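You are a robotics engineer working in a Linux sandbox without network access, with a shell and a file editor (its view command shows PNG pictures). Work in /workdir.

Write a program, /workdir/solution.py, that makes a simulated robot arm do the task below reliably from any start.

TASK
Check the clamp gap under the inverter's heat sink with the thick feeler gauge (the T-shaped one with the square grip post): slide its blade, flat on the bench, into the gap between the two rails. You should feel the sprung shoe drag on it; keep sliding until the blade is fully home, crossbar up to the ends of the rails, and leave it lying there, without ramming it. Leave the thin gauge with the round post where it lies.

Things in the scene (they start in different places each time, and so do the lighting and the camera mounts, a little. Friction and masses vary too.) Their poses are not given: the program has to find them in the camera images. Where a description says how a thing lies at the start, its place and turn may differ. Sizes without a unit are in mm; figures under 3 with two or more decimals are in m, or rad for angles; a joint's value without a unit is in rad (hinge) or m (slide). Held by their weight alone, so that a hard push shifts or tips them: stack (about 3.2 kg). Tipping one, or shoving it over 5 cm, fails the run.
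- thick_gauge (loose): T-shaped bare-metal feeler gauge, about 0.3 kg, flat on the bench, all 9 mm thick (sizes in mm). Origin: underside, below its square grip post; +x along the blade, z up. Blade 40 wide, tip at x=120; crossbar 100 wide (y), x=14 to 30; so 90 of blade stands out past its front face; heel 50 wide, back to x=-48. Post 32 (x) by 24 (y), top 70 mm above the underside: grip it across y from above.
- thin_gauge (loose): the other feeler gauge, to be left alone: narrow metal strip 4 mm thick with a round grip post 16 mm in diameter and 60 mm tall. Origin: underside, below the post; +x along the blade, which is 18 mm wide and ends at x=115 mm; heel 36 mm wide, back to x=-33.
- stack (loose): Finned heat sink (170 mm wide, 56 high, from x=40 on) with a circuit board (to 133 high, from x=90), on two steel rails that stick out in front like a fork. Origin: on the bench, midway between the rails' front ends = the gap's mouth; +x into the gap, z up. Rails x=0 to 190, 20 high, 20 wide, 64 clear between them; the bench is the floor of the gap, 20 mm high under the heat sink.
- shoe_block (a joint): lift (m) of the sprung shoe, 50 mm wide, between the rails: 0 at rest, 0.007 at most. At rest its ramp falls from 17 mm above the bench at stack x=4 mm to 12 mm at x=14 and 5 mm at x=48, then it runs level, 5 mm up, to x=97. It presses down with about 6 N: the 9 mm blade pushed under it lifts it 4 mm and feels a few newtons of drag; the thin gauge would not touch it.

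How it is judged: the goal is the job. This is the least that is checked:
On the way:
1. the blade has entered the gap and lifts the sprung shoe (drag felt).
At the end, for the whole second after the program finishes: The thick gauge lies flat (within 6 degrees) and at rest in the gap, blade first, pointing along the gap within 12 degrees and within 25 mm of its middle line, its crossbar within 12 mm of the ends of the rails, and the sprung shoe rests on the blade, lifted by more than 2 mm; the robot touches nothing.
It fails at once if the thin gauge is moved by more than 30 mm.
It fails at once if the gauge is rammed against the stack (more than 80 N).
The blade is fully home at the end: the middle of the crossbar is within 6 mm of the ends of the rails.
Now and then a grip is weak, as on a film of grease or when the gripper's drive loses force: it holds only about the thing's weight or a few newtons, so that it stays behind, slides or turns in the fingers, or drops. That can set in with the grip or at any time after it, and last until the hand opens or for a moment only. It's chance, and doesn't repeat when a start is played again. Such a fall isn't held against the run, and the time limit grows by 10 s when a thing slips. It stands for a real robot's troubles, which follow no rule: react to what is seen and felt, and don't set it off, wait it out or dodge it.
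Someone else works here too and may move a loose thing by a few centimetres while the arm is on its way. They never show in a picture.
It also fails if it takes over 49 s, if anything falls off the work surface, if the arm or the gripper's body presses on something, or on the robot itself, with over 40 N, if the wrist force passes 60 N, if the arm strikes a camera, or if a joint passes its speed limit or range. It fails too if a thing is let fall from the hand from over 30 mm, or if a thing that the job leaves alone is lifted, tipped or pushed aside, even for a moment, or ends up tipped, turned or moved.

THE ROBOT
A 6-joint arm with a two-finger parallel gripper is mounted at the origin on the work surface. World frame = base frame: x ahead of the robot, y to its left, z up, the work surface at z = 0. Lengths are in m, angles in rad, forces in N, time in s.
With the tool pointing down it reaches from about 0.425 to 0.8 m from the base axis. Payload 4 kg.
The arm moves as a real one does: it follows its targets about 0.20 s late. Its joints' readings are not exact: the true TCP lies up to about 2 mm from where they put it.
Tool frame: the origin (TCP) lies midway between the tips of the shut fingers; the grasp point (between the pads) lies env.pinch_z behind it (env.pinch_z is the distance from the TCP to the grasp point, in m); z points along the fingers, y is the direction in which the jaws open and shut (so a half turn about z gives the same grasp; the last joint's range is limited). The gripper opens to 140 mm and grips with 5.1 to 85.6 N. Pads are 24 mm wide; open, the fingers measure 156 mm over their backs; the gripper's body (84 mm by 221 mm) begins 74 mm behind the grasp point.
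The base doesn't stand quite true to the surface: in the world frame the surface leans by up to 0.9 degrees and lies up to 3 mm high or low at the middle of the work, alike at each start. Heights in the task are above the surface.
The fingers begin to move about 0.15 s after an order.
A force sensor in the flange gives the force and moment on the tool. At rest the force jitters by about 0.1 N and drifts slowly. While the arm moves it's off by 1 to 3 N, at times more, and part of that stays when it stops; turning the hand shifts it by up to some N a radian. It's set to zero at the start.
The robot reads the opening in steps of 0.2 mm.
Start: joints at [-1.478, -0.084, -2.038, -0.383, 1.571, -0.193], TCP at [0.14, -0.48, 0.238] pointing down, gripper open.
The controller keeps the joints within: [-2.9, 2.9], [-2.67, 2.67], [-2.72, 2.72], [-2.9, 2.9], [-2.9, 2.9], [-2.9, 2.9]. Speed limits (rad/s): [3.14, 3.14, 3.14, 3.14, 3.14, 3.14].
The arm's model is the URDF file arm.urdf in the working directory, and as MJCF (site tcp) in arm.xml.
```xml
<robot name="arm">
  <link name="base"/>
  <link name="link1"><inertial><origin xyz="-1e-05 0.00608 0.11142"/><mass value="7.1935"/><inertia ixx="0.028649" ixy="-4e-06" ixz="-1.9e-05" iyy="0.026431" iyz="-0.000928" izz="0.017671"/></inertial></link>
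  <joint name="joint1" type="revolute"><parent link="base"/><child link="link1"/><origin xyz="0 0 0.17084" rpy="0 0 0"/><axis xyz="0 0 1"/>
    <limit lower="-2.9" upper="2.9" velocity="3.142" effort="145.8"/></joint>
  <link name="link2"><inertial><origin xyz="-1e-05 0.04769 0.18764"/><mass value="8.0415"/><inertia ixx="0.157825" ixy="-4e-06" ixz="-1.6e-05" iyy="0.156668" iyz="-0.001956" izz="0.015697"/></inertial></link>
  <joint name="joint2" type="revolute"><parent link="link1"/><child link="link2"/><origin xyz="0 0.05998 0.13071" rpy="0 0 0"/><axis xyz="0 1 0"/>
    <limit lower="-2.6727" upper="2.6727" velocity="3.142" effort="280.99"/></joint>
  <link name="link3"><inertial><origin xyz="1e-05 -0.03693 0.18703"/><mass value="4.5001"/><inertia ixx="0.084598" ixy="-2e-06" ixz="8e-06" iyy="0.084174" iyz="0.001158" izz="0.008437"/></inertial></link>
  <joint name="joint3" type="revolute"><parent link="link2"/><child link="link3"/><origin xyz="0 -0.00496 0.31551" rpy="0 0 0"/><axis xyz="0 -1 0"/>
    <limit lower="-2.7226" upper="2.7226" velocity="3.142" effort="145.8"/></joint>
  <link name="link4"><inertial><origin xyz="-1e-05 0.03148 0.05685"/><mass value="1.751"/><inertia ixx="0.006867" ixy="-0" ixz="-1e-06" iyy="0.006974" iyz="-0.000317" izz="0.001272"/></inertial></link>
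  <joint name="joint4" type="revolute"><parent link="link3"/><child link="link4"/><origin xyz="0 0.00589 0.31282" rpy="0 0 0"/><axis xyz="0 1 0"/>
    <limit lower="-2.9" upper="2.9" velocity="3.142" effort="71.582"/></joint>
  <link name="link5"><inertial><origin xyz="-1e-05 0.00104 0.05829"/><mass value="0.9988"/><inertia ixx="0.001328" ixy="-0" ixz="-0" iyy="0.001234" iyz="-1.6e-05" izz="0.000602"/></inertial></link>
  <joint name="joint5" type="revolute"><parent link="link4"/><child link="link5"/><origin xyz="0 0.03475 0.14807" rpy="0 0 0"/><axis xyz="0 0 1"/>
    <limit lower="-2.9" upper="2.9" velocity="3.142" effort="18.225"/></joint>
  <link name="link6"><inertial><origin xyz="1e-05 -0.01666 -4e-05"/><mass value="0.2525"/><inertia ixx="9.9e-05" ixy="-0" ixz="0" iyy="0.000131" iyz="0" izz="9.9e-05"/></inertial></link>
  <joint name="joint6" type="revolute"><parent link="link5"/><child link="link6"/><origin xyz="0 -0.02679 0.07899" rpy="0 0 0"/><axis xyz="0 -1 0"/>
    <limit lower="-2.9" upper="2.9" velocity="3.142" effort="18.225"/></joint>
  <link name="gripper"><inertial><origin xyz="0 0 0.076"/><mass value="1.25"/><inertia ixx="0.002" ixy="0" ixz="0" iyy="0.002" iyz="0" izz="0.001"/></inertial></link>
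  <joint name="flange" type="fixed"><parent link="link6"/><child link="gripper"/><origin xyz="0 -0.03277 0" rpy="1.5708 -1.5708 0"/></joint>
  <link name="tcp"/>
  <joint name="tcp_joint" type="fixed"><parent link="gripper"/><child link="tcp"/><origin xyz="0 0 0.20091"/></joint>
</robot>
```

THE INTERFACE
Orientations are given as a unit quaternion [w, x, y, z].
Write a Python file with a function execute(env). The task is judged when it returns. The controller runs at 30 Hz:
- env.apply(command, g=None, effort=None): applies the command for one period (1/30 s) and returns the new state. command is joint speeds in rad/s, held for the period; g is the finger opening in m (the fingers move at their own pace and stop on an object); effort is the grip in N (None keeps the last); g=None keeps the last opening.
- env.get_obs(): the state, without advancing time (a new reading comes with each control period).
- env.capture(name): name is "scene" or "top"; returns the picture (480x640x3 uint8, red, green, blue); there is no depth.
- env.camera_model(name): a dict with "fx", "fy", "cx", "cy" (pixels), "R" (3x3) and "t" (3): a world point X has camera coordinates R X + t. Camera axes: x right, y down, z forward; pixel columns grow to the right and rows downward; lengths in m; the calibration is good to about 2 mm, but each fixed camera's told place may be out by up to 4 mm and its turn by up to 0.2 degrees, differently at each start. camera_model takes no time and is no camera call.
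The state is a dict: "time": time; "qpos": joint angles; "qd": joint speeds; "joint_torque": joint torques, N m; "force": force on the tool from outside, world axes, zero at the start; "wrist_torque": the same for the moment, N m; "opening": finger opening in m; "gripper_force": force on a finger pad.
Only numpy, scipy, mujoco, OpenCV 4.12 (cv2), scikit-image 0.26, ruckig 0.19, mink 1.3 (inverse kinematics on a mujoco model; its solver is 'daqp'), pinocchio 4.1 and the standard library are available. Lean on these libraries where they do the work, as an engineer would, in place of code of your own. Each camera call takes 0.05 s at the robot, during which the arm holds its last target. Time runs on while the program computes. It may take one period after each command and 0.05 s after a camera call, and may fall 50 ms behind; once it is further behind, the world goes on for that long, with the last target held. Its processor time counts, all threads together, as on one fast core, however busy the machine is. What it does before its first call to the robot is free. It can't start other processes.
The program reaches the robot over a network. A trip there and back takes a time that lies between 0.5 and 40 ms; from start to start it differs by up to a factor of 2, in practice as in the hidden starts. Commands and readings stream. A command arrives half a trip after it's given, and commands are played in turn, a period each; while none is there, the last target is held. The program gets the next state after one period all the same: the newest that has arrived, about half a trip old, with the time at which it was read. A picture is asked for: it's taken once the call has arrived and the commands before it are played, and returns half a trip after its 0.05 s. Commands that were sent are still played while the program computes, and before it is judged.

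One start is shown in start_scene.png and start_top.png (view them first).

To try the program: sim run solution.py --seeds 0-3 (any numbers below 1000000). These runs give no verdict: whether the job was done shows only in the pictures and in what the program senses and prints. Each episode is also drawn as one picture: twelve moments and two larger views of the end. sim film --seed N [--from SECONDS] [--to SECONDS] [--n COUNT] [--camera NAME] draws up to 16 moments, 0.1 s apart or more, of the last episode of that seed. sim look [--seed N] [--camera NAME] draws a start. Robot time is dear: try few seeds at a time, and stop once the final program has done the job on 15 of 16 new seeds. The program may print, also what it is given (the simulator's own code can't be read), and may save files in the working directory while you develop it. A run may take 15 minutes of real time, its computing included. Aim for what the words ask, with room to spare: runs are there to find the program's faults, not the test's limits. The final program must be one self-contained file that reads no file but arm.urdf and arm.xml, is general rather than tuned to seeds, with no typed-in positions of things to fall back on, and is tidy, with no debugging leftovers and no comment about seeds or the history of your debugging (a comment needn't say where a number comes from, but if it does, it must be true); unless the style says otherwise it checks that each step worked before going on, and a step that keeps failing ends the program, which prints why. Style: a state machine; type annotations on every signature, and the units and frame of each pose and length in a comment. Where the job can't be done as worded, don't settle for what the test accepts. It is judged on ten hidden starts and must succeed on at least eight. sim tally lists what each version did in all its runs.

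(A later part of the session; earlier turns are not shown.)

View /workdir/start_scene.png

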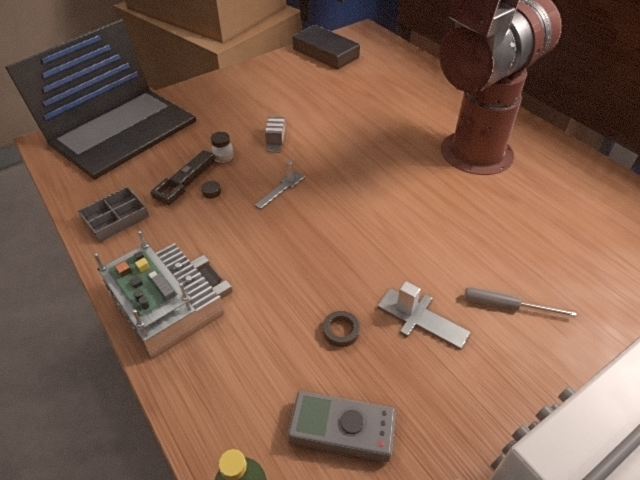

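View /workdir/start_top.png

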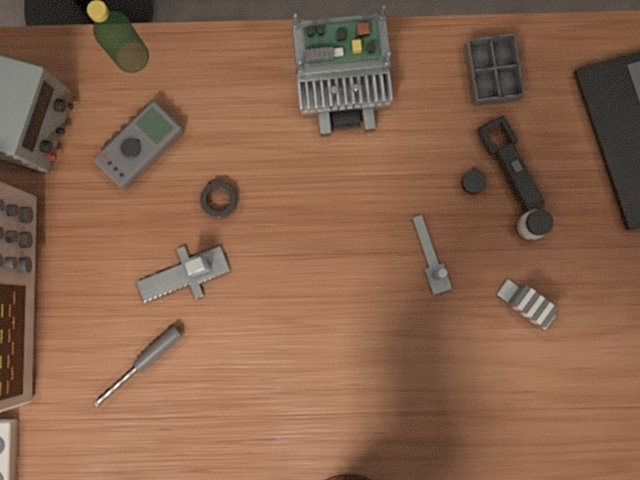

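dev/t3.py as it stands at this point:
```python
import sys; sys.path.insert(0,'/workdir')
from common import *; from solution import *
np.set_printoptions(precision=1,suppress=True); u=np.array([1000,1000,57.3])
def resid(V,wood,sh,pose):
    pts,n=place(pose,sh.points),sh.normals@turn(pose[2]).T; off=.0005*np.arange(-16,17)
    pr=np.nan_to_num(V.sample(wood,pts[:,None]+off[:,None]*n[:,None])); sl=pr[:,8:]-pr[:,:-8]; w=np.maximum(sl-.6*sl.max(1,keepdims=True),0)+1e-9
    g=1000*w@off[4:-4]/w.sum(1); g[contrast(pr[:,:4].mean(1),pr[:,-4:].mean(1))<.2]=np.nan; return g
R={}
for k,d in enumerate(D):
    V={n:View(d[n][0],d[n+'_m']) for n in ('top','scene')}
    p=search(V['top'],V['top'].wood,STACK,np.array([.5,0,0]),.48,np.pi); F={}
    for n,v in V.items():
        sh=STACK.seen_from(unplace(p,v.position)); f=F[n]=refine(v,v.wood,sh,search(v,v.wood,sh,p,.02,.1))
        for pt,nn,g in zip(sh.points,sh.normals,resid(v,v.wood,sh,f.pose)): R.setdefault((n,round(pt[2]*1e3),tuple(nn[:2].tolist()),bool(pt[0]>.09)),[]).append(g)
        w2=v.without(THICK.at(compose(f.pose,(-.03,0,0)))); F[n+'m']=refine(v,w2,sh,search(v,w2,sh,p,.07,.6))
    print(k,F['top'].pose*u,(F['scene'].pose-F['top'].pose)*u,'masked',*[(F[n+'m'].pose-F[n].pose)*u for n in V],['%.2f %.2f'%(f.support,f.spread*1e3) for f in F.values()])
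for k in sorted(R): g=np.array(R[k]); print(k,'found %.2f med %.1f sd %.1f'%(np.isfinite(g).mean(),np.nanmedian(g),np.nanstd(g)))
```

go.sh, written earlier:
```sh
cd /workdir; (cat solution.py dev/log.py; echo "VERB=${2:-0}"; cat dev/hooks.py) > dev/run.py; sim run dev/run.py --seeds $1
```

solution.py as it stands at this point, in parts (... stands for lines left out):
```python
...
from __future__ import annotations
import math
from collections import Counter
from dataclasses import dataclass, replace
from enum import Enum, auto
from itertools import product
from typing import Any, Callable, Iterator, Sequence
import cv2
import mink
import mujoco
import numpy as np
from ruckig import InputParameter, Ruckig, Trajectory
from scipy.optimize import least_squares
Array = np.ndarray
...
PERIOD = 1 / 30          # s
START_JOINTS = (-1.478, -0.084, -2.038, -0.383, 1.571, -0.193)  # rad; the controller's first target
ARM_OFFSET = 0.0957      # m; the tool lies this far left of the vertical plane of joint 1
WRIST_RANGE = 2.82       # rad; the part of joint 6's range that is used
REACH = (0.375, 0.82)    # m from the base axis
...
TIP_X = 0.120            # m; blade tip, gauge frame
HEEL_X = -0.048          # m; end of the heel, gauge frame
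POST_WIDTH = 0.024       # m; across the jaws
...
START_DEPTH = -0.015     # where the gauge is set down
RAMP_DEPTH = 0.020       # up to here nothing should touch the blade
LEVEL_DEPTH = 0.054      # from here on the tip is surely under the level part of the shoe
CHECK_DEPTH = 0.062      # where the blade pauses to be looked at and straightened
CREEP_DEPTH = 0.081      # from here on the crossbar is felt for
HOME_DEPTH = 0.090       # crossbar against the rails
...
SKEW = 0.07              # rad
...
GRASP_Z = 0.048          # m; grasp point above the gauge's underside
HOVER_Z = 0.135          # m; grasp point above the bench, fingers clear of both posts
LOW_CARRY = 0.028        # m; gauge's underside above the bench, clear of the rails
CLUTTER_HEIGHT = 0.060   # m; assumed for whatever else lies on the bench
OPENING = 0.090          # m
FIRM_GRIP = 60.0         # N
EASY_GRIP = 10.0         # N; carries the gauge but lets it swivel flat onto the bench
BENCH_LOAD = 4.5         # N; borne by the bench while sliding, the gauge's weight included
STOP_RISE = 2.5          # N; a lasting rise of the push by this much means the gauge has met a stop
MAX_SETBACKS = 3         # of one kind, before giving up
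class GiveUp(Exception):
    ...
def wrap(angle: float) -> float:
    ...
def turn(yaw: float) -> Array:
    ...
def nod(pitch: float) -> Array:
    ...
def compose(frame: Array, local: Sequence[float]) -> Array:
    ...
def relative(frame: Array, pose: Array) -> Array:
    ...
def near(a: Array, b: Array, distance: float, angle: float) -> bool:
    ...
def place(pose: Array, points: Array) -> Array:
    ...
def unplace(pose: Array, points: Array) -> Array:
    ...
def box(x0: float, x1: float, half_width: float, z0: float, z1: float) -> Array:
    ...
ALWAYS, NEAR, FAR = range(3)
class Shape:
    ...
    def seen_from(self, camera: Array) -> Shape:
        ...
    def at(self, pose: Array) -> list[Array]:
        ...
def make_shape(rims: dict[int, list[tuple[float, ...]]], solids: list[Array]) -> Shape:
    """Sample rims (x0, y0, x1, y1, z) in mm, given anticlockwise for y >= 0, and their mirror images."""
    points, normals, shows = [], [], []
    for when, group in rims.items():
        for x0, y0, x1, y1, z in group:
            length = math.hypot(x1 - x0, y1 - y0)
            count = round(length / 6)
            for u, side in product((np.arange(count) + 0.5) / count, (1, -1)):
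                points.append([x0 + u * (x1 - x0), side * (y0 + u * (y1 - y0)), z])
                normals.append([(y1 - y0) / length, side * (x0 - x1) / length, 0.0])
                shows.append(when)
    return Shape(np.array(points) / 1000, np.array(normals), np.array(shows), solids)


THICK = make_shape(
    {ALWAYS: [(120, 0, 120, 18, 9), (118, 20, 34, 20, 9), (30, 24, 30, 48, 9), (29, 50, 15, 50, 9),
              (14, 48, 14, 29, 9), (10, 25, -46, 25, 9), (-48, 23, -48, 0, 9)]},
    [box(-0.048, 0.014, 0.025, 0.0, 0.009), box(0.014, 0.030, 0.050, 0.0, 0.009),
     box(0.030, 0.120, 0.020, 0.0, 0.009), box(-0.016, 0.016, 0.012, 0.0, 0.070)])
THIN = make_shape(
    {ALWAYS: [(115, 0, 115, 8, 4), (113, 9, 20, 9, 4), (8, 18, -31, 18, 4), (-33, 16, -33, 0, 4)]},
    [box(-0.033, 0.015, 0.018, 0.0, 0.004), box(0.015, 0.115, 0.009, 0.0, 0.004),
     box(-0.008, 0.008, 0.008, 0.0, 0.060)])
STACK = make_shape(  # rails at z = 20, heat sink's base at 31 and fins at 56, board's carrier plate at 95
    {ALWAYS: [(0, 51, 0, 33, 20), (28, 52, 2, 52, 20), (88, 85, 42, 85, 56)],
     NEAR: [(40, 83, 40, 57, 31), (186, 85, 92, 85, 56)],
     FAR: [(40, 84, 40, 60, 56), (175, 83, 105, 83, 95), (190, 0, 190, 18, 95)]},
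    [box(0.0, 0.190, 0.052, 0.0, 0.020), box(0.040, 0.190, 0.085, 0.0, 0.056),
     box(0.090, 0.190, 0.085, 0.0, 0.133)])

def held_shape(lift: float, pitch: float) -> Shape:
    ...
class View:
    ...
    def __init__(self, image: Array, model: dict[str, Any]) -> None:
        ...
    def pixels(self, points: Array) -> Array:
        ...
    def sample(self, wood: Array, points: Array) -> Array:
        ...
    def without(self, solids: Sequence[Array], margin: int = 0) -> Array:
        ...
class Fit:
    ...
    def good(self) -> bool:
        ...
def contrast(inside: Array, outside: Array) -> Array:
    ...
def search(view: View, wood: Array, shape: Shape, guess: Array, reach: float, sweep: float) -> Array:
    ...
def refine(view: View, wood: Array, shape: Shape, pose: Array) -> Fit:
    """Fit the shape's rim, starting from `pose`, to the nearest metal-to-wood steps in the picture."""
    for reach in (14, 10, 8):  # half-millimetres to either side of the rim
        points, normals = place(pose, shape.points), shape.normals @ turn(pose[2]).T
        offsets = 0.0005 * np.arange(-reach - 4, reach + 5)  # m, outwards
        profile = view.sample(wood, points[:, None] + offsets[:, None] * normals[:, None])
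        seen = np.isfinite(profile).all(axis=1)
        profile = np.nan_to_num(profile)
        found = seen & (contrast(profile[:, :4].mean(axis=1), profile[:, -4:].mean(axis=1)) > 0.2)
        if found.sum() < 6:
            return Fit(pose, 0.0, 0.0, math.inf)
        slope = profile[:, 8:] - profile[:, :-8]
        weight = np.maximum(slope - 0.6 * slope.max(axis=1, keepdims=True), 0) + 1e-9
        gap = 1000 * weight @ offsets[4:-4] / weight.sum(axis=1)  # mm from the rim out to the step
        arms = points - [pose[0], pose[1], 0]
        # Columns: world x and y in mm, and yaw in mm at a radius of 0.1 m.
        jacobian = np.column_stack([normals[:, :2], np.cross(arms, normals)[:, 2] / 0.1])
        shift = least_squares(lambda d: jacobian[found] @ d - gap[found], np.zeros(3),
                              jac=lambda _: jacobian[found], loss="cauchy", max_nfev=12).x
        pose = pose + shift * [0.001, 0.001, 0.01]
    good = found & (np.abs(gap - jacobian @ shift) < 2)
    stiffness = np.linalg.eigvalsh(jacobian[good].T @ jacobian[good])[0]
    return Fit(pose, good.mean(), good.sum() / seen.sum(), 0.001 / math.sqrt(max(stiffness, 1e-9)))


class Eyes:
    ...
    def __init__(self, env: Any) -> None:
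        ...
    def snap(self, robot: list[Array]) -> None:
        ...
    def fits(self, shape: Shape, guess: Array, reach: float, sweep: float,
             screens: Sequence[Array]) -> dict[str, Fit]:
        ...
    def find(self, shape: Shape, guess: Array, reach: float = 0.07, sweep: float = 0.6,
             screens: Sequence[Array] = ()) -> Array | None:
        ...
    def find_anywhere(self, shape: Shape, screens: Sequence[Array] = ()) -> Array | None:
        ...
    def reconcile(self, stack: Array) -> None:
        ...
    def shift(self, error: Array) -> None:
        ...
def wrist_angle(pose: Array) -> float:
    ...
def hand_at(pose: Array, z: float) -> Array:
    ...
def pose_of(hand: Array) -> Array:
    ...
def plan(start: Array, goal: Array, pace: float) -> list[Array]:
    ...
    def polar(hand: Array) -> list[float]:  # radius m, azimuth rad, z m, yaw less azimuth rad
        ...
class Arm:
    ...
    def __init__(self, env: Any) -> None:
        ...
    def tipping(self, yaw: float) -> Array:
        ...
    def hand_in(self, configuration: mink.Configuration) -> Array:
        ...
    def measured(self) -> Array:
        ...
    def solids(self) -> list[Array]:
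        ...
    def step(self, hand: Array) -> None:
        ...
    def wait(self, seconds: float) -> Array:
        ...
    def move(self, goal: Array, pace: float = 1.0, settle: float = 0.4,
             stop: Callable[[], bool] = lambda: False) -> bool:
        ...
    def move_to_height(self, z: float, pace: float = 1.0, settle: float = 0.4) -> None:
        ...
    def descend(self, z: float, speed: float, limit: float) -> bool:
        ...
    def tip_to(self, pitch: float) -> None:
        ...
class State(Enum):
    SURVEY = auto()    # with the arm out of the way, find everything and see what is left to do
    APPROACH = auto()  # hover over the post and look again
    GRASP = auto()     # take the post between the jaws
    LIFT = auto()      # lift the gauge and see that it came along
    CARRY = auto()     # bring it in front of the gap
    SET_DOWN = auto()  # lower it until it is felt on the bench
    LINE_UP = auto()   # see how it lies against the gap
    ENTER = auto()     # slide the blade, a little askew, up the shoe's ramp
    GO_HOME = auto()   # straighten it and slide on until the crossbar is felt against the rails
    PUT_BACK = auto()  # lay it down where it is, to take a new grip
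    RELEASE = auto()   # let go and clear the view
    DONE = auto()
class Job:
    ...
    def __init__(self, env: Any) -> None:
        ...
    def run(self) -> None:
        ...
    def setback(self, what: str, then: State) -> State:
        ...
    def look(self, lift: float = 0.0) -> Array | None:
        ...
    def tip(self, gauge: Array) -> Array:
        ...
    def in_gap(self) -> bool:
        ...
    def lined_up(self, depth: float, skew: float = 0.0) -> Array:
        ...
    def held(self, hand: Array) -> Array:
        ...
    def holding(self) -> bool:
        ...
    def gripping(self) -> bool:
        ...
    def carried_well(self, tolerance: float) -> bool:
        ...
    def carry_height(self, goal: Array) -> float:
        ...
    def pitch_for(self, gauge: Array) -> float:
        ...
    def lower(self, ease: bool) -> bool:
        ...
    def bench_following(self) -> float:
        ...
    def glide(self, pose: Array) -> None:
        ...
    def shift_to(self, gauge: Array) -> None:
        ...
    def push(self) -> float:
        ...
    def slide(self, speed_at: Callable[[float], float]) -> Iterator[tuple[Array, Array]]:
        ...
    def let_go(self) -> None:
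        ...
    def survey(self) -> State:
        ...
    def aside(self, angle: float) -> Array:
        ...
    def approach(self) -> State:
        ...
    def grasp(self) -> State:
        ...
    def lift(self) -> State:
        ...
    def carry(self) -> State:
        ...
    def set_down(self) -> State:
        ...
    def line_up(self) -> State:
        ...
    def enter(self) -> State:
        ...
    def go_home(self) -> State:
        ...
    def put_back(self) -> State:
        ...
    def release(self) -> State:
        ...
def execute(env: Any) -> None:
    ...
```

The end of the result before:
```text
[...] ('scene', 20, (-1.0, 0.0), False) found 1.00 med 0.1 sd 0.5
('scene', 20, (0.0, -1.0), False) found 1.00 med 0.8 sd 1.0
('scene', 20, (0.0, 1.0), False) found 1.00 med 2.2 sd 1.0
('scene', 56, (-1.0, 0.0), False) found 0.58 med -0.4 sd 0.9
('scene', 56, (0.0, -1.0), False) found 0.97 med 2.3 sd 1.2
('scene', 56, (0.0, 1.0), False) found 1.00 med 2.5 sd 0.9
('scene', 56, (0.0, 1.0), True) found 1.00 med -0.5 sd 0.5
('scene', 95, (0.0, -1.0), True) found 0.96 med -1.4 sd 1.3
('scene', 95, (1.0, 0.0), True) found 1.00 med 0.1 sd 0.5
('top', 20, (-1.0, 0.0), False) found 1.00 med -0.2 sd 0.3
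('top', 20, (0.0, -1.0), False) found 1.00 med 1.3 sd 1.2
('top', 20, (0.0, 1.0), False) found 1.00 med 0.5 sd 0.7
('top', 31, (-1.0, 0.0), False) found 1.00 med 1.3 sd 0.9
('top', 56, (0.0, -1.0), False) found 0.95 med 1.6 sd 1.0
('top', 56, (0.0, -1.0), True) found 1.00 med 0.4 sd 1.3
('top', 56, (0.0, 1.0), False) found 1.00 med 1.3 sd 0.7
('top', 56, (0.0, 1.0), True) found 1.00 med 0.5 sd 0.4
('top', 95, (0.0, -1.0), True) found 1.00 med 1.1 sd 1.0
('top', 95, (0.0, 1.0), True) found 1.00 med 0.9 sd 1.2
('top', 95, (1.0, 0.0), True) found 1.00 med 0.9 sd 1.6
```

```bash
cd /workdir; python - <<'E'
s=open('solution.py').read()
def rep(a,b):
    global s
    assert s.count(a)==1,(s.count(a),a); s=s.replace(a,b)
rep("# rails at z = 20, heat sink's base at 31 and fins at 56, board's carrier plate at 95","# rails at z = 20; heat sink's base, fins and lid at 29, 56 and 59; board's plate at 93")
rep("[(40, 83, 40, 57, 31), (186, 85, 92, 85, 56)]","[(40, 83, 40, 57, 29), (186, 85, 92, 85, 59)]")
rep("(175, 83, 105, 83, 95), (190, 0, 190, 18, 95)","(175, 83, 105, 83, 93), (190, 0, 190, 18, 93)")
rep("weight.sum(axis=1)  # mm from the rim out to the step","weight.sum(axis=1) - 0.7  # mm out to the step, less its colour bleed")
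rep('loss="cauchy", max_nfev','loss="cauchy", f_scale=1.5, max_nfev')
rep("jacobian @ shift) < 2)","jacobian @ shift) < 2.2)")
open('solution.py','w').write(s)
E
python dev/t3.py 2>&1 | grep -v Warn; bash dev/go.sh 0-3
```

```text
0 [655.8  15.5  13. ] [ 5.6 -1.5  0.2] masked [-0.1 -0.  -0. ] [ 0.3 -0.   0. ] ['1.00 0.34', '0.91 0.35', '0.94 0.36', '0.82 0.47']
1 [639.3 -57.3 -13.9] [-8.2 -2.6 -0.1] masked [-0.4  0.1  0. ] [ 0. -0. -0.] ['1.00 0.34', '0.91 0.35', '0.90 0.37', '0.82 0.41']
2 [ 647.7 -104.2  -11.8] [-5.9  7.9  1.1] masked [-0.1  0.1 -0.1] [-0.4 -0.2  0.2] ['0.99 0.33', '0.90 0.34', '0.85 0.37', '0.75 0.42']
3 [712.8 -55.3   2.3] [2.2 3.  0.6] masked [-0.4 -0.2  0.1] [-0.3 -0.2  0.1] ['0.90 0.34', '0.82 0.35', '0.92 0.36', '0.85 0.45']
4 [621.9   0.   -6.2] [ 2.5 -0.7  0.7] masked [-0.2  0.  -0. ] [ 0.1 -0.3  0.1] ['1.00 0.34', '0.91 0.35', '0.95 0.36', '0.86 0.45']
5 [696.8  46.6  -0.6] [4.1 2.6 0. ] masked [-0.5  0.  -0. ] [ 0.6  0.  -0. ] ['1.00 0.34', '0.91 0.35', '0.95 0.36', '0.86 0.45']
6 [660.1 -15.4  -3.2] [ 5.4  1.2 -0.2] masked [-0.3  0.   0. ] [-0.1 -0.3  0.1] ['1.00 0.34', '0.91 0.35', '0.95 0.36', '0.86 0.45']
7 [673.2 143.4  -7.4] [ 0.5  2.6 -0.3] masked [ 0.  -0.1  0.1] [-0.  -0.1  0. ] ['0.96 0.34', '0.88 0.35', '0.97 0.34', '0.89 0.36']
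8 [692.3  30.8   8. ] [-6.   3.7  0.4] masked [-0.1 -0.   0. ] [0.5 0.  0. ] ['1.00 0.34', '0.91 0.35', '0.94 0.36', '0.85 0.45']
9 [710.4  21.5   8.1] [2.7 0.8 0.3] masked [ 0.1  0.  -0. ] [ 0.4 -0.1  0.1] ['1.00 0.34', '0.91 0.35', '0.94 0.36', '0.85 0.45']
10 [686.1 -57.3 -10.1] [3.2 3.8 0. ] masked [-0.3  0.   0. ] [-0.4 -0.1  0.1] ['1.00 0.34', '0.91 0.35', '0.88 0.37', '0.79 0.41']
11 [ 528.2 -111.9  -13.6] [ 2.4 -1.5  0.3] masked [ 0.2 -0.1  0. ] [-1.7 -3.   0.8] ['0.93 0.35', '0.85 0.36', '0.85 0.40', '0.64 0.59']
('scene', 20, (-1.0, 0.0), False) found 1.00 med 0.8 sd 0.6
('scene', 20, (0.0, -1.0), False) found 1.00 med 1.7 sd 0.7
('scene', 20, (0.0, 1.0), False) found 1.00 med 1.5 sd 0.5
('scene', 56, (-1.0, 0.0), False) found 0.59 med 0.2 sd 1.0
('scene', 56, (0.0, -1.0), False) found 0.97 med 3.1 sd 1.2
('scene', 56, (0.0, 1.0), False) found 1.00 med 1.5 sd 0.4
('scene', 59, (0.0, 1.0), True) found 1.00 med 0.7 sd 0.5
('scene', 93, (0.0, -1.0), True) found 0.91 med 0.8 sd 1.3
('scene', 93, (1.0, 0.0), True) found 1.00 med 0.0 sd 0.5
('top', 20, (-1.0, 0.0), False) found 1.00 med 0.5 sd 0.4
('top', 20, (0.0, -1.0), False) found 1.00 med 1.2 sd 0.6
('top', 20, (0.0, 1.0), False) found 1.00 med 1.0 sd 0.4
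('top', 29, (-1.0, 0.0), False) found 1.00 med 1.4 sd 0.7
('top', 56, (0.0, -1.0), False) found 0.95 med 1.6 sd 0.5
('top', 56, (0.0, 1.0), False) found 1.00 med 1.5 sd 0.4
('top', 59, (0.0, -1.0), True) found 1.00 med 0.4 sd 1.0
('top', 59, (0.0, 1.0), True) found 1.00 med 1.2 sd 0.5
('top', 93, (0.0, -1.0), True) found 1.00 med 1.5 sd 0.7
('top', 93, (0.0, 1.0), True) found 1.00 med 1.5 sd 0.7
('top', 93, (1.0, 0.0), True) found 1.00 med 1.2 sd 1.6
seed 0: ran (22.69 s, 1.96 s of it while the program computed)
  peaks (forces smoothed over 0.04 s; joint_speed as a share of its limit): {'wrist_N': 9.83, 'joint_speed': 0.48}
  printed:
      [  0.0] survey->APPROACH g[ 465.2 -236.7   41.1] s[635.6 -58.6 -13.9] grip[0. 0. 0.] z250.0 p0.000
      [  3.2] approach->GRASP g[ 464.3 -238.2   41.4] s[635.3 -58.7 -13.9] grip[0. 0. 0.] z135.0 p0.000
      [  6.5] grasp->LIFT g[ 464.3 -238.2   41.4] s[635.3 -58.7 -13.9] grip[0. 0. 0.] z48.0 p0.000
      [  7.5] lift->CARRY g[ 464.  -238.4   41.3] s[635.3 -58.7 -13.9] grip[0. 0. 0.] z76.0 p0.000
      [  9.6] carry->SET_DOWN g[502.6 -35.2 -10. ] s[635.  -58.5 -14. ] grip[0. 0. 0.] z76.0 p0.000
      [ 12.1] set_down->LINE_UP g[502.6 -35.2 -10. ] s[635.  -58.5 -14. ] grip[0. 0. 0.] z47.3 p0.000
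      [ 12.1] line_up->ENTER g[502.7 -35.  -10. ] s[635.3 -57.5 -14. ] grip[0. 0. 0.] z47.3 p0.000
      [ 15.0] enter->LINE_UP g[575.3 -51.8 -10. ] s[635.3 -57.5 -14. ] grip[0. 0. 0.] z47.5 p0.000
      [ 15.0] line_up->GO_HOME g[576.9 -52.2 -10. ] s[635.5 -57.8 -13.9] grip[0. 0. 0.] z47.5 p0.000
      [ 18.3] go_home->RELEASE g[603.4 -50.1 -14. ] s[635.5 -57.8 -13.9] grip[0. 0. 0.] z46.5 p0.000
      [ 21.2] release->SURVEY g[603.4 -50.1 -14. ] s[635.5 -57.8 -13.9] grip[0. 0. 0.] z200.0 p0.000
    The gauge is home: seen 0.1 mm short of the rails, 0.6 mm off the middle line and turned 0.6 degrees. The shoe's drag was 2.4 N.
      [ 21.2] survey->DONE g[607.2 -50.6 -13.6] s[636.5 -57.3 -14.3] grip[0. 0. 0.] z200.0 p0.000
    log 84de8d53
seed 1: ran (22.71 s, 1.94 s of it while the program computed)
  peaks (forces smoothed over 0.04 s; joint_speed as a share of its limit): {'wrist_N': 10.99, 'joint_speed': 0.49}
  printed:
      [  0.0] survey->APPROACH g[ 558.8 -175.9  -85.1] s[658.4  14.7  13.1] grip[0. 0. 0.] z250.0 p0.000
      [  3.3] approach->GRASP g[ 558.  -175.7  -85.2] s[658.7  14.7  12.9] grip[0. 0. 0.] z135.0 p0.000
      [  6.6] grasp->LIFT g[ 558.  -175.7  -85.2] s[658.7  14.7  12.9] grip[0. 0. 0.] z48.0 p0.000
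      [  7.6] lift->CARRY g[ 557.7 -176.   -85.3] s[658.7  14.7  12.9] grip[0. 0. 0.] z76.0 p0.000
      [  9.8] carry->SET_DOWN g[529.5 -24.2  16.7] s[658.3  14.6  12.9] grip[0. 0. 0.] z76.0 p0.000
      [ 12.3] set_down->LINE_UP g[529.5 -24.2  16.7] s[658.3  14.6  12.9] grip[0. 0. 0.] z48.2 p0.000
      [ 12.3] line_up->ENTER g[529.6 -23.9  16.8] s[660.2   8.4  12.9] grip[0. 0. 0.] z48.2 p0.000
      [ 15.4] enter->LINE_UP g[604.  -13.3  16.9] s[660.2   8.4  12.9] grip[0. 0. 0.] z48.1 p0.000
      [ 15.4] line_up->GO_HOME g[605.2 -13.   16.9] s[660.2   8.9  12.9] grip[0. 0. 0.] z48.1 p0.000
      [ 18.3] go_home->RELEASE g[625.7   0.5  12.8] s[660.2   8.9  12.9] grip[0. 0. 0.] z47.2 p0.000
      [ 21.2] release->SURVEY g[625.7   0.5  12.8] s[660.2   8.9  12.9] grip[0. 0. 0.] z200.0 p0.000
    The gauge is home: seen 0.1 mm short of the rails, 0.3 mm off the middle line and turned 0.5 degrees. The shoe's drag was 3.1 N.
      [ 21.2] survey->DONE g[631.9   2.4  13. ] s[661.2   9.5  12.5] grip[0. 0. 0.] z200.0 p0.000
    log b6b15809
seed 2: ran (25.86 s, 2.01 s of it while the program computed)
  peaks (forces smoothed over 0.04 s; joint_speed as a share of its limit): {'wrist_N': 11.12, 'joint_speed': 0.69}; upsets: ['thick_gauge was moved 19 mm at 2.5 s']
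  printed:
      [  0.0] survey->APPROACH g[ 477.3 -209.7 -135.5] s[ 645.  -100.7  -11.3] grip[0. 0. 0.] z250.0 p0.000
    3.3 s: the gauge has been moved
      [  3.3] approach->APPROACH g[ 494.8 -218.8 -135.2] s[ 644.6 -100.3  -11.3] grip[0. 0. 0.] z135.0 p0.000
      [  4.5] approach->GRASP g[ 494.7 -218.8 -135.3] s[ 644.6 -100.3  -11.3] grip[0. 0. 0.] z135.0 p0.000
      [  7.7] grasp->LIFT g[ 494.7 -218.8 -135.3] s[ 644.6 -100.3  -11.3] grip[0. 0. 0.] z48.0 p0.000
      [  8.7] lift->CARRY g[ 494.5 -219.  -135.3] s[ 644.7 -100.2  -11.3] grip[0. 0. 0.] z76.0 p0.000
      [ 11.9] carry->SET_DOWN g[510.9 -82.7  -7.5] s[ 644.5 -100.   -11.4] grip[0. 0. 0.] z116.0 p0.000
      [ 15.2] set_down->LINE_UP g[510.9 -82.7  -7.5] s[ 644.5 -100.   -11.4] grip[0. 0. 0.] z47.8 p0.000
      [ 15.2] line_up->ENTER g[511.1 -82.5  -7.4] s[ 644.2 -104.   -11.4] grip[0. 0. 0.] z47.8 p0.000
      [ 18.2] enter->LINE_UP g[ 584.  -100.9   -7.4] s[ 644.2 -104.   -11.4] grip[0. 0. 0.] z48.0 p0.000
      [ 18.2] line_up->GO_HOME g[ 586.1 -101.2   -7.4] s[ 644.4 -103.8  -11.3] grip[0. 0. 0.] z48.0 p0.000
      [ 21.5] go_home->RELEASE g[611.2 -97.5 -11.3] s[ 644.4 -103.8  -11.3] grip[0. 0. 0.] z47.4 p0.000
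      [ 24.4] release->SURVEY g[611.2 -97.5 -11.3] s[ 644.4 -103.8  -11.3] grip[0. 0. 0.] z200.0 p0.000
    The gauge is home: seen -1.2 mm short of the rails, 0.7 mm off the middle line and turned -0.2 degrees. The shoe's drag was 3.4 N.
      [ 24.4] survey->DONE g[616.8 -97.9 -11.6] s[ 644.9 -104.7  -11.4] grip[0. 0. 0.] z200.0 p0.000
    log 01c4387a
seed 3: ran (24.38 s, 2.03 s of it while the program computed)
  peaks (forces smoothed over 0.04 s; joint_speed as a share of its limit): {'wrist_N': 7.99, 'joint_speed': 0.48}; upsets: ['thick_gauge was moved 25 mm at 2.3 s']
  printed:
      [  0.0] survey->APPROACH g[ 553.3 -232.3   57. ] s[713.8 -53.9   2.6] grip[0. 0. 0.] z250.0 p0.000
    3.2 s: the gauge has been moved
      [  3.2] approach->APPROACH g[ 538.7 -210.7   56.3] s[714.  -53.8   2.6] grip[0. 0. 0.] z135.0 p0.000
      [  4.4] approach->GRASP g[ 538.8 -210.7   56.5] s[714.  -53.8   2.6] grip[0. 0. 0.] z135.0 p0.000
      [  7.6] grasp->LIFT g[ 538.8 -210.7   56.5] s[714.  -53.8   2.6] grip[0. 0. 0.] z48.0 p0.000
      [  8.6] lift->CARRY g[ 538.5 -210.9   56.4] s[714.  -53.9   2.6] grip[0. 0. 0.] z76.0 p0.000
      [ 10.6] carry->SET_DOWN g[579.9 -69.3   6.6] s[713.9 -53.9   2.6] grip[0. 0. 0.] z76.0 p0.000
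      [ 13.2] set_down->LINE_UP g[579.9 -69.3   6.6] s[713.9 -53.9   2.6] grip[0. 0. 0.] z47.5 p0.000
      [ 13.2] line_up->ENTER g[580.1 -69.    6.6] s[713.9 -52.8   2.6] grip[0. 0. 0.] z47.5 p0.000
      [ 16.1] enter->LINE_UP g[655.1 -64.2   6.6] s[713.9 -52.8   2.6] grip[0. 0. 0.] z47.4 p0.000
      [ 16.1] line_up->GO_HOME g[656.3 -64.1   6.6] s[712.7 -52.7   2.6] grip[0. 0. 0.] z47.4 p0.000
      [ 20.0] go_home->RELEASE g[683.1 -54.4   2.6] s[712.7 -52.7   2.6] grip[0. 0. 0.] z46.8 p0.000
      [ 22.9] release->SURVEY g[683.1 -54.4   2.6] s[712.7 -52.7   2.6] grip[0. 0. 0.] z200.0 p0.000
    The gauge is home: seen -0.6 mm short of the rails, 0.9 mm off the middle line and turned 0.1 degrees. The shoe's drag was 2.1 N.
      [ 22.9] survey->DONE g[685.6 -53.9   2.7] s[715.1 -53.3   2.6] grip[0. 0. 0.] z200.0 p0.000
    log 9d11ffdd
seed 0 drawn, picture: /workdir/pics/film_21_0.png
seed 1 drawn, picture: /workdir/pics/film_21_1.png
seed 2 drawn, picture: /workdir/pics/film_21_2.png
seed 3 drawn, picture: /workdir/pics/film_21_3.png
4 run
```

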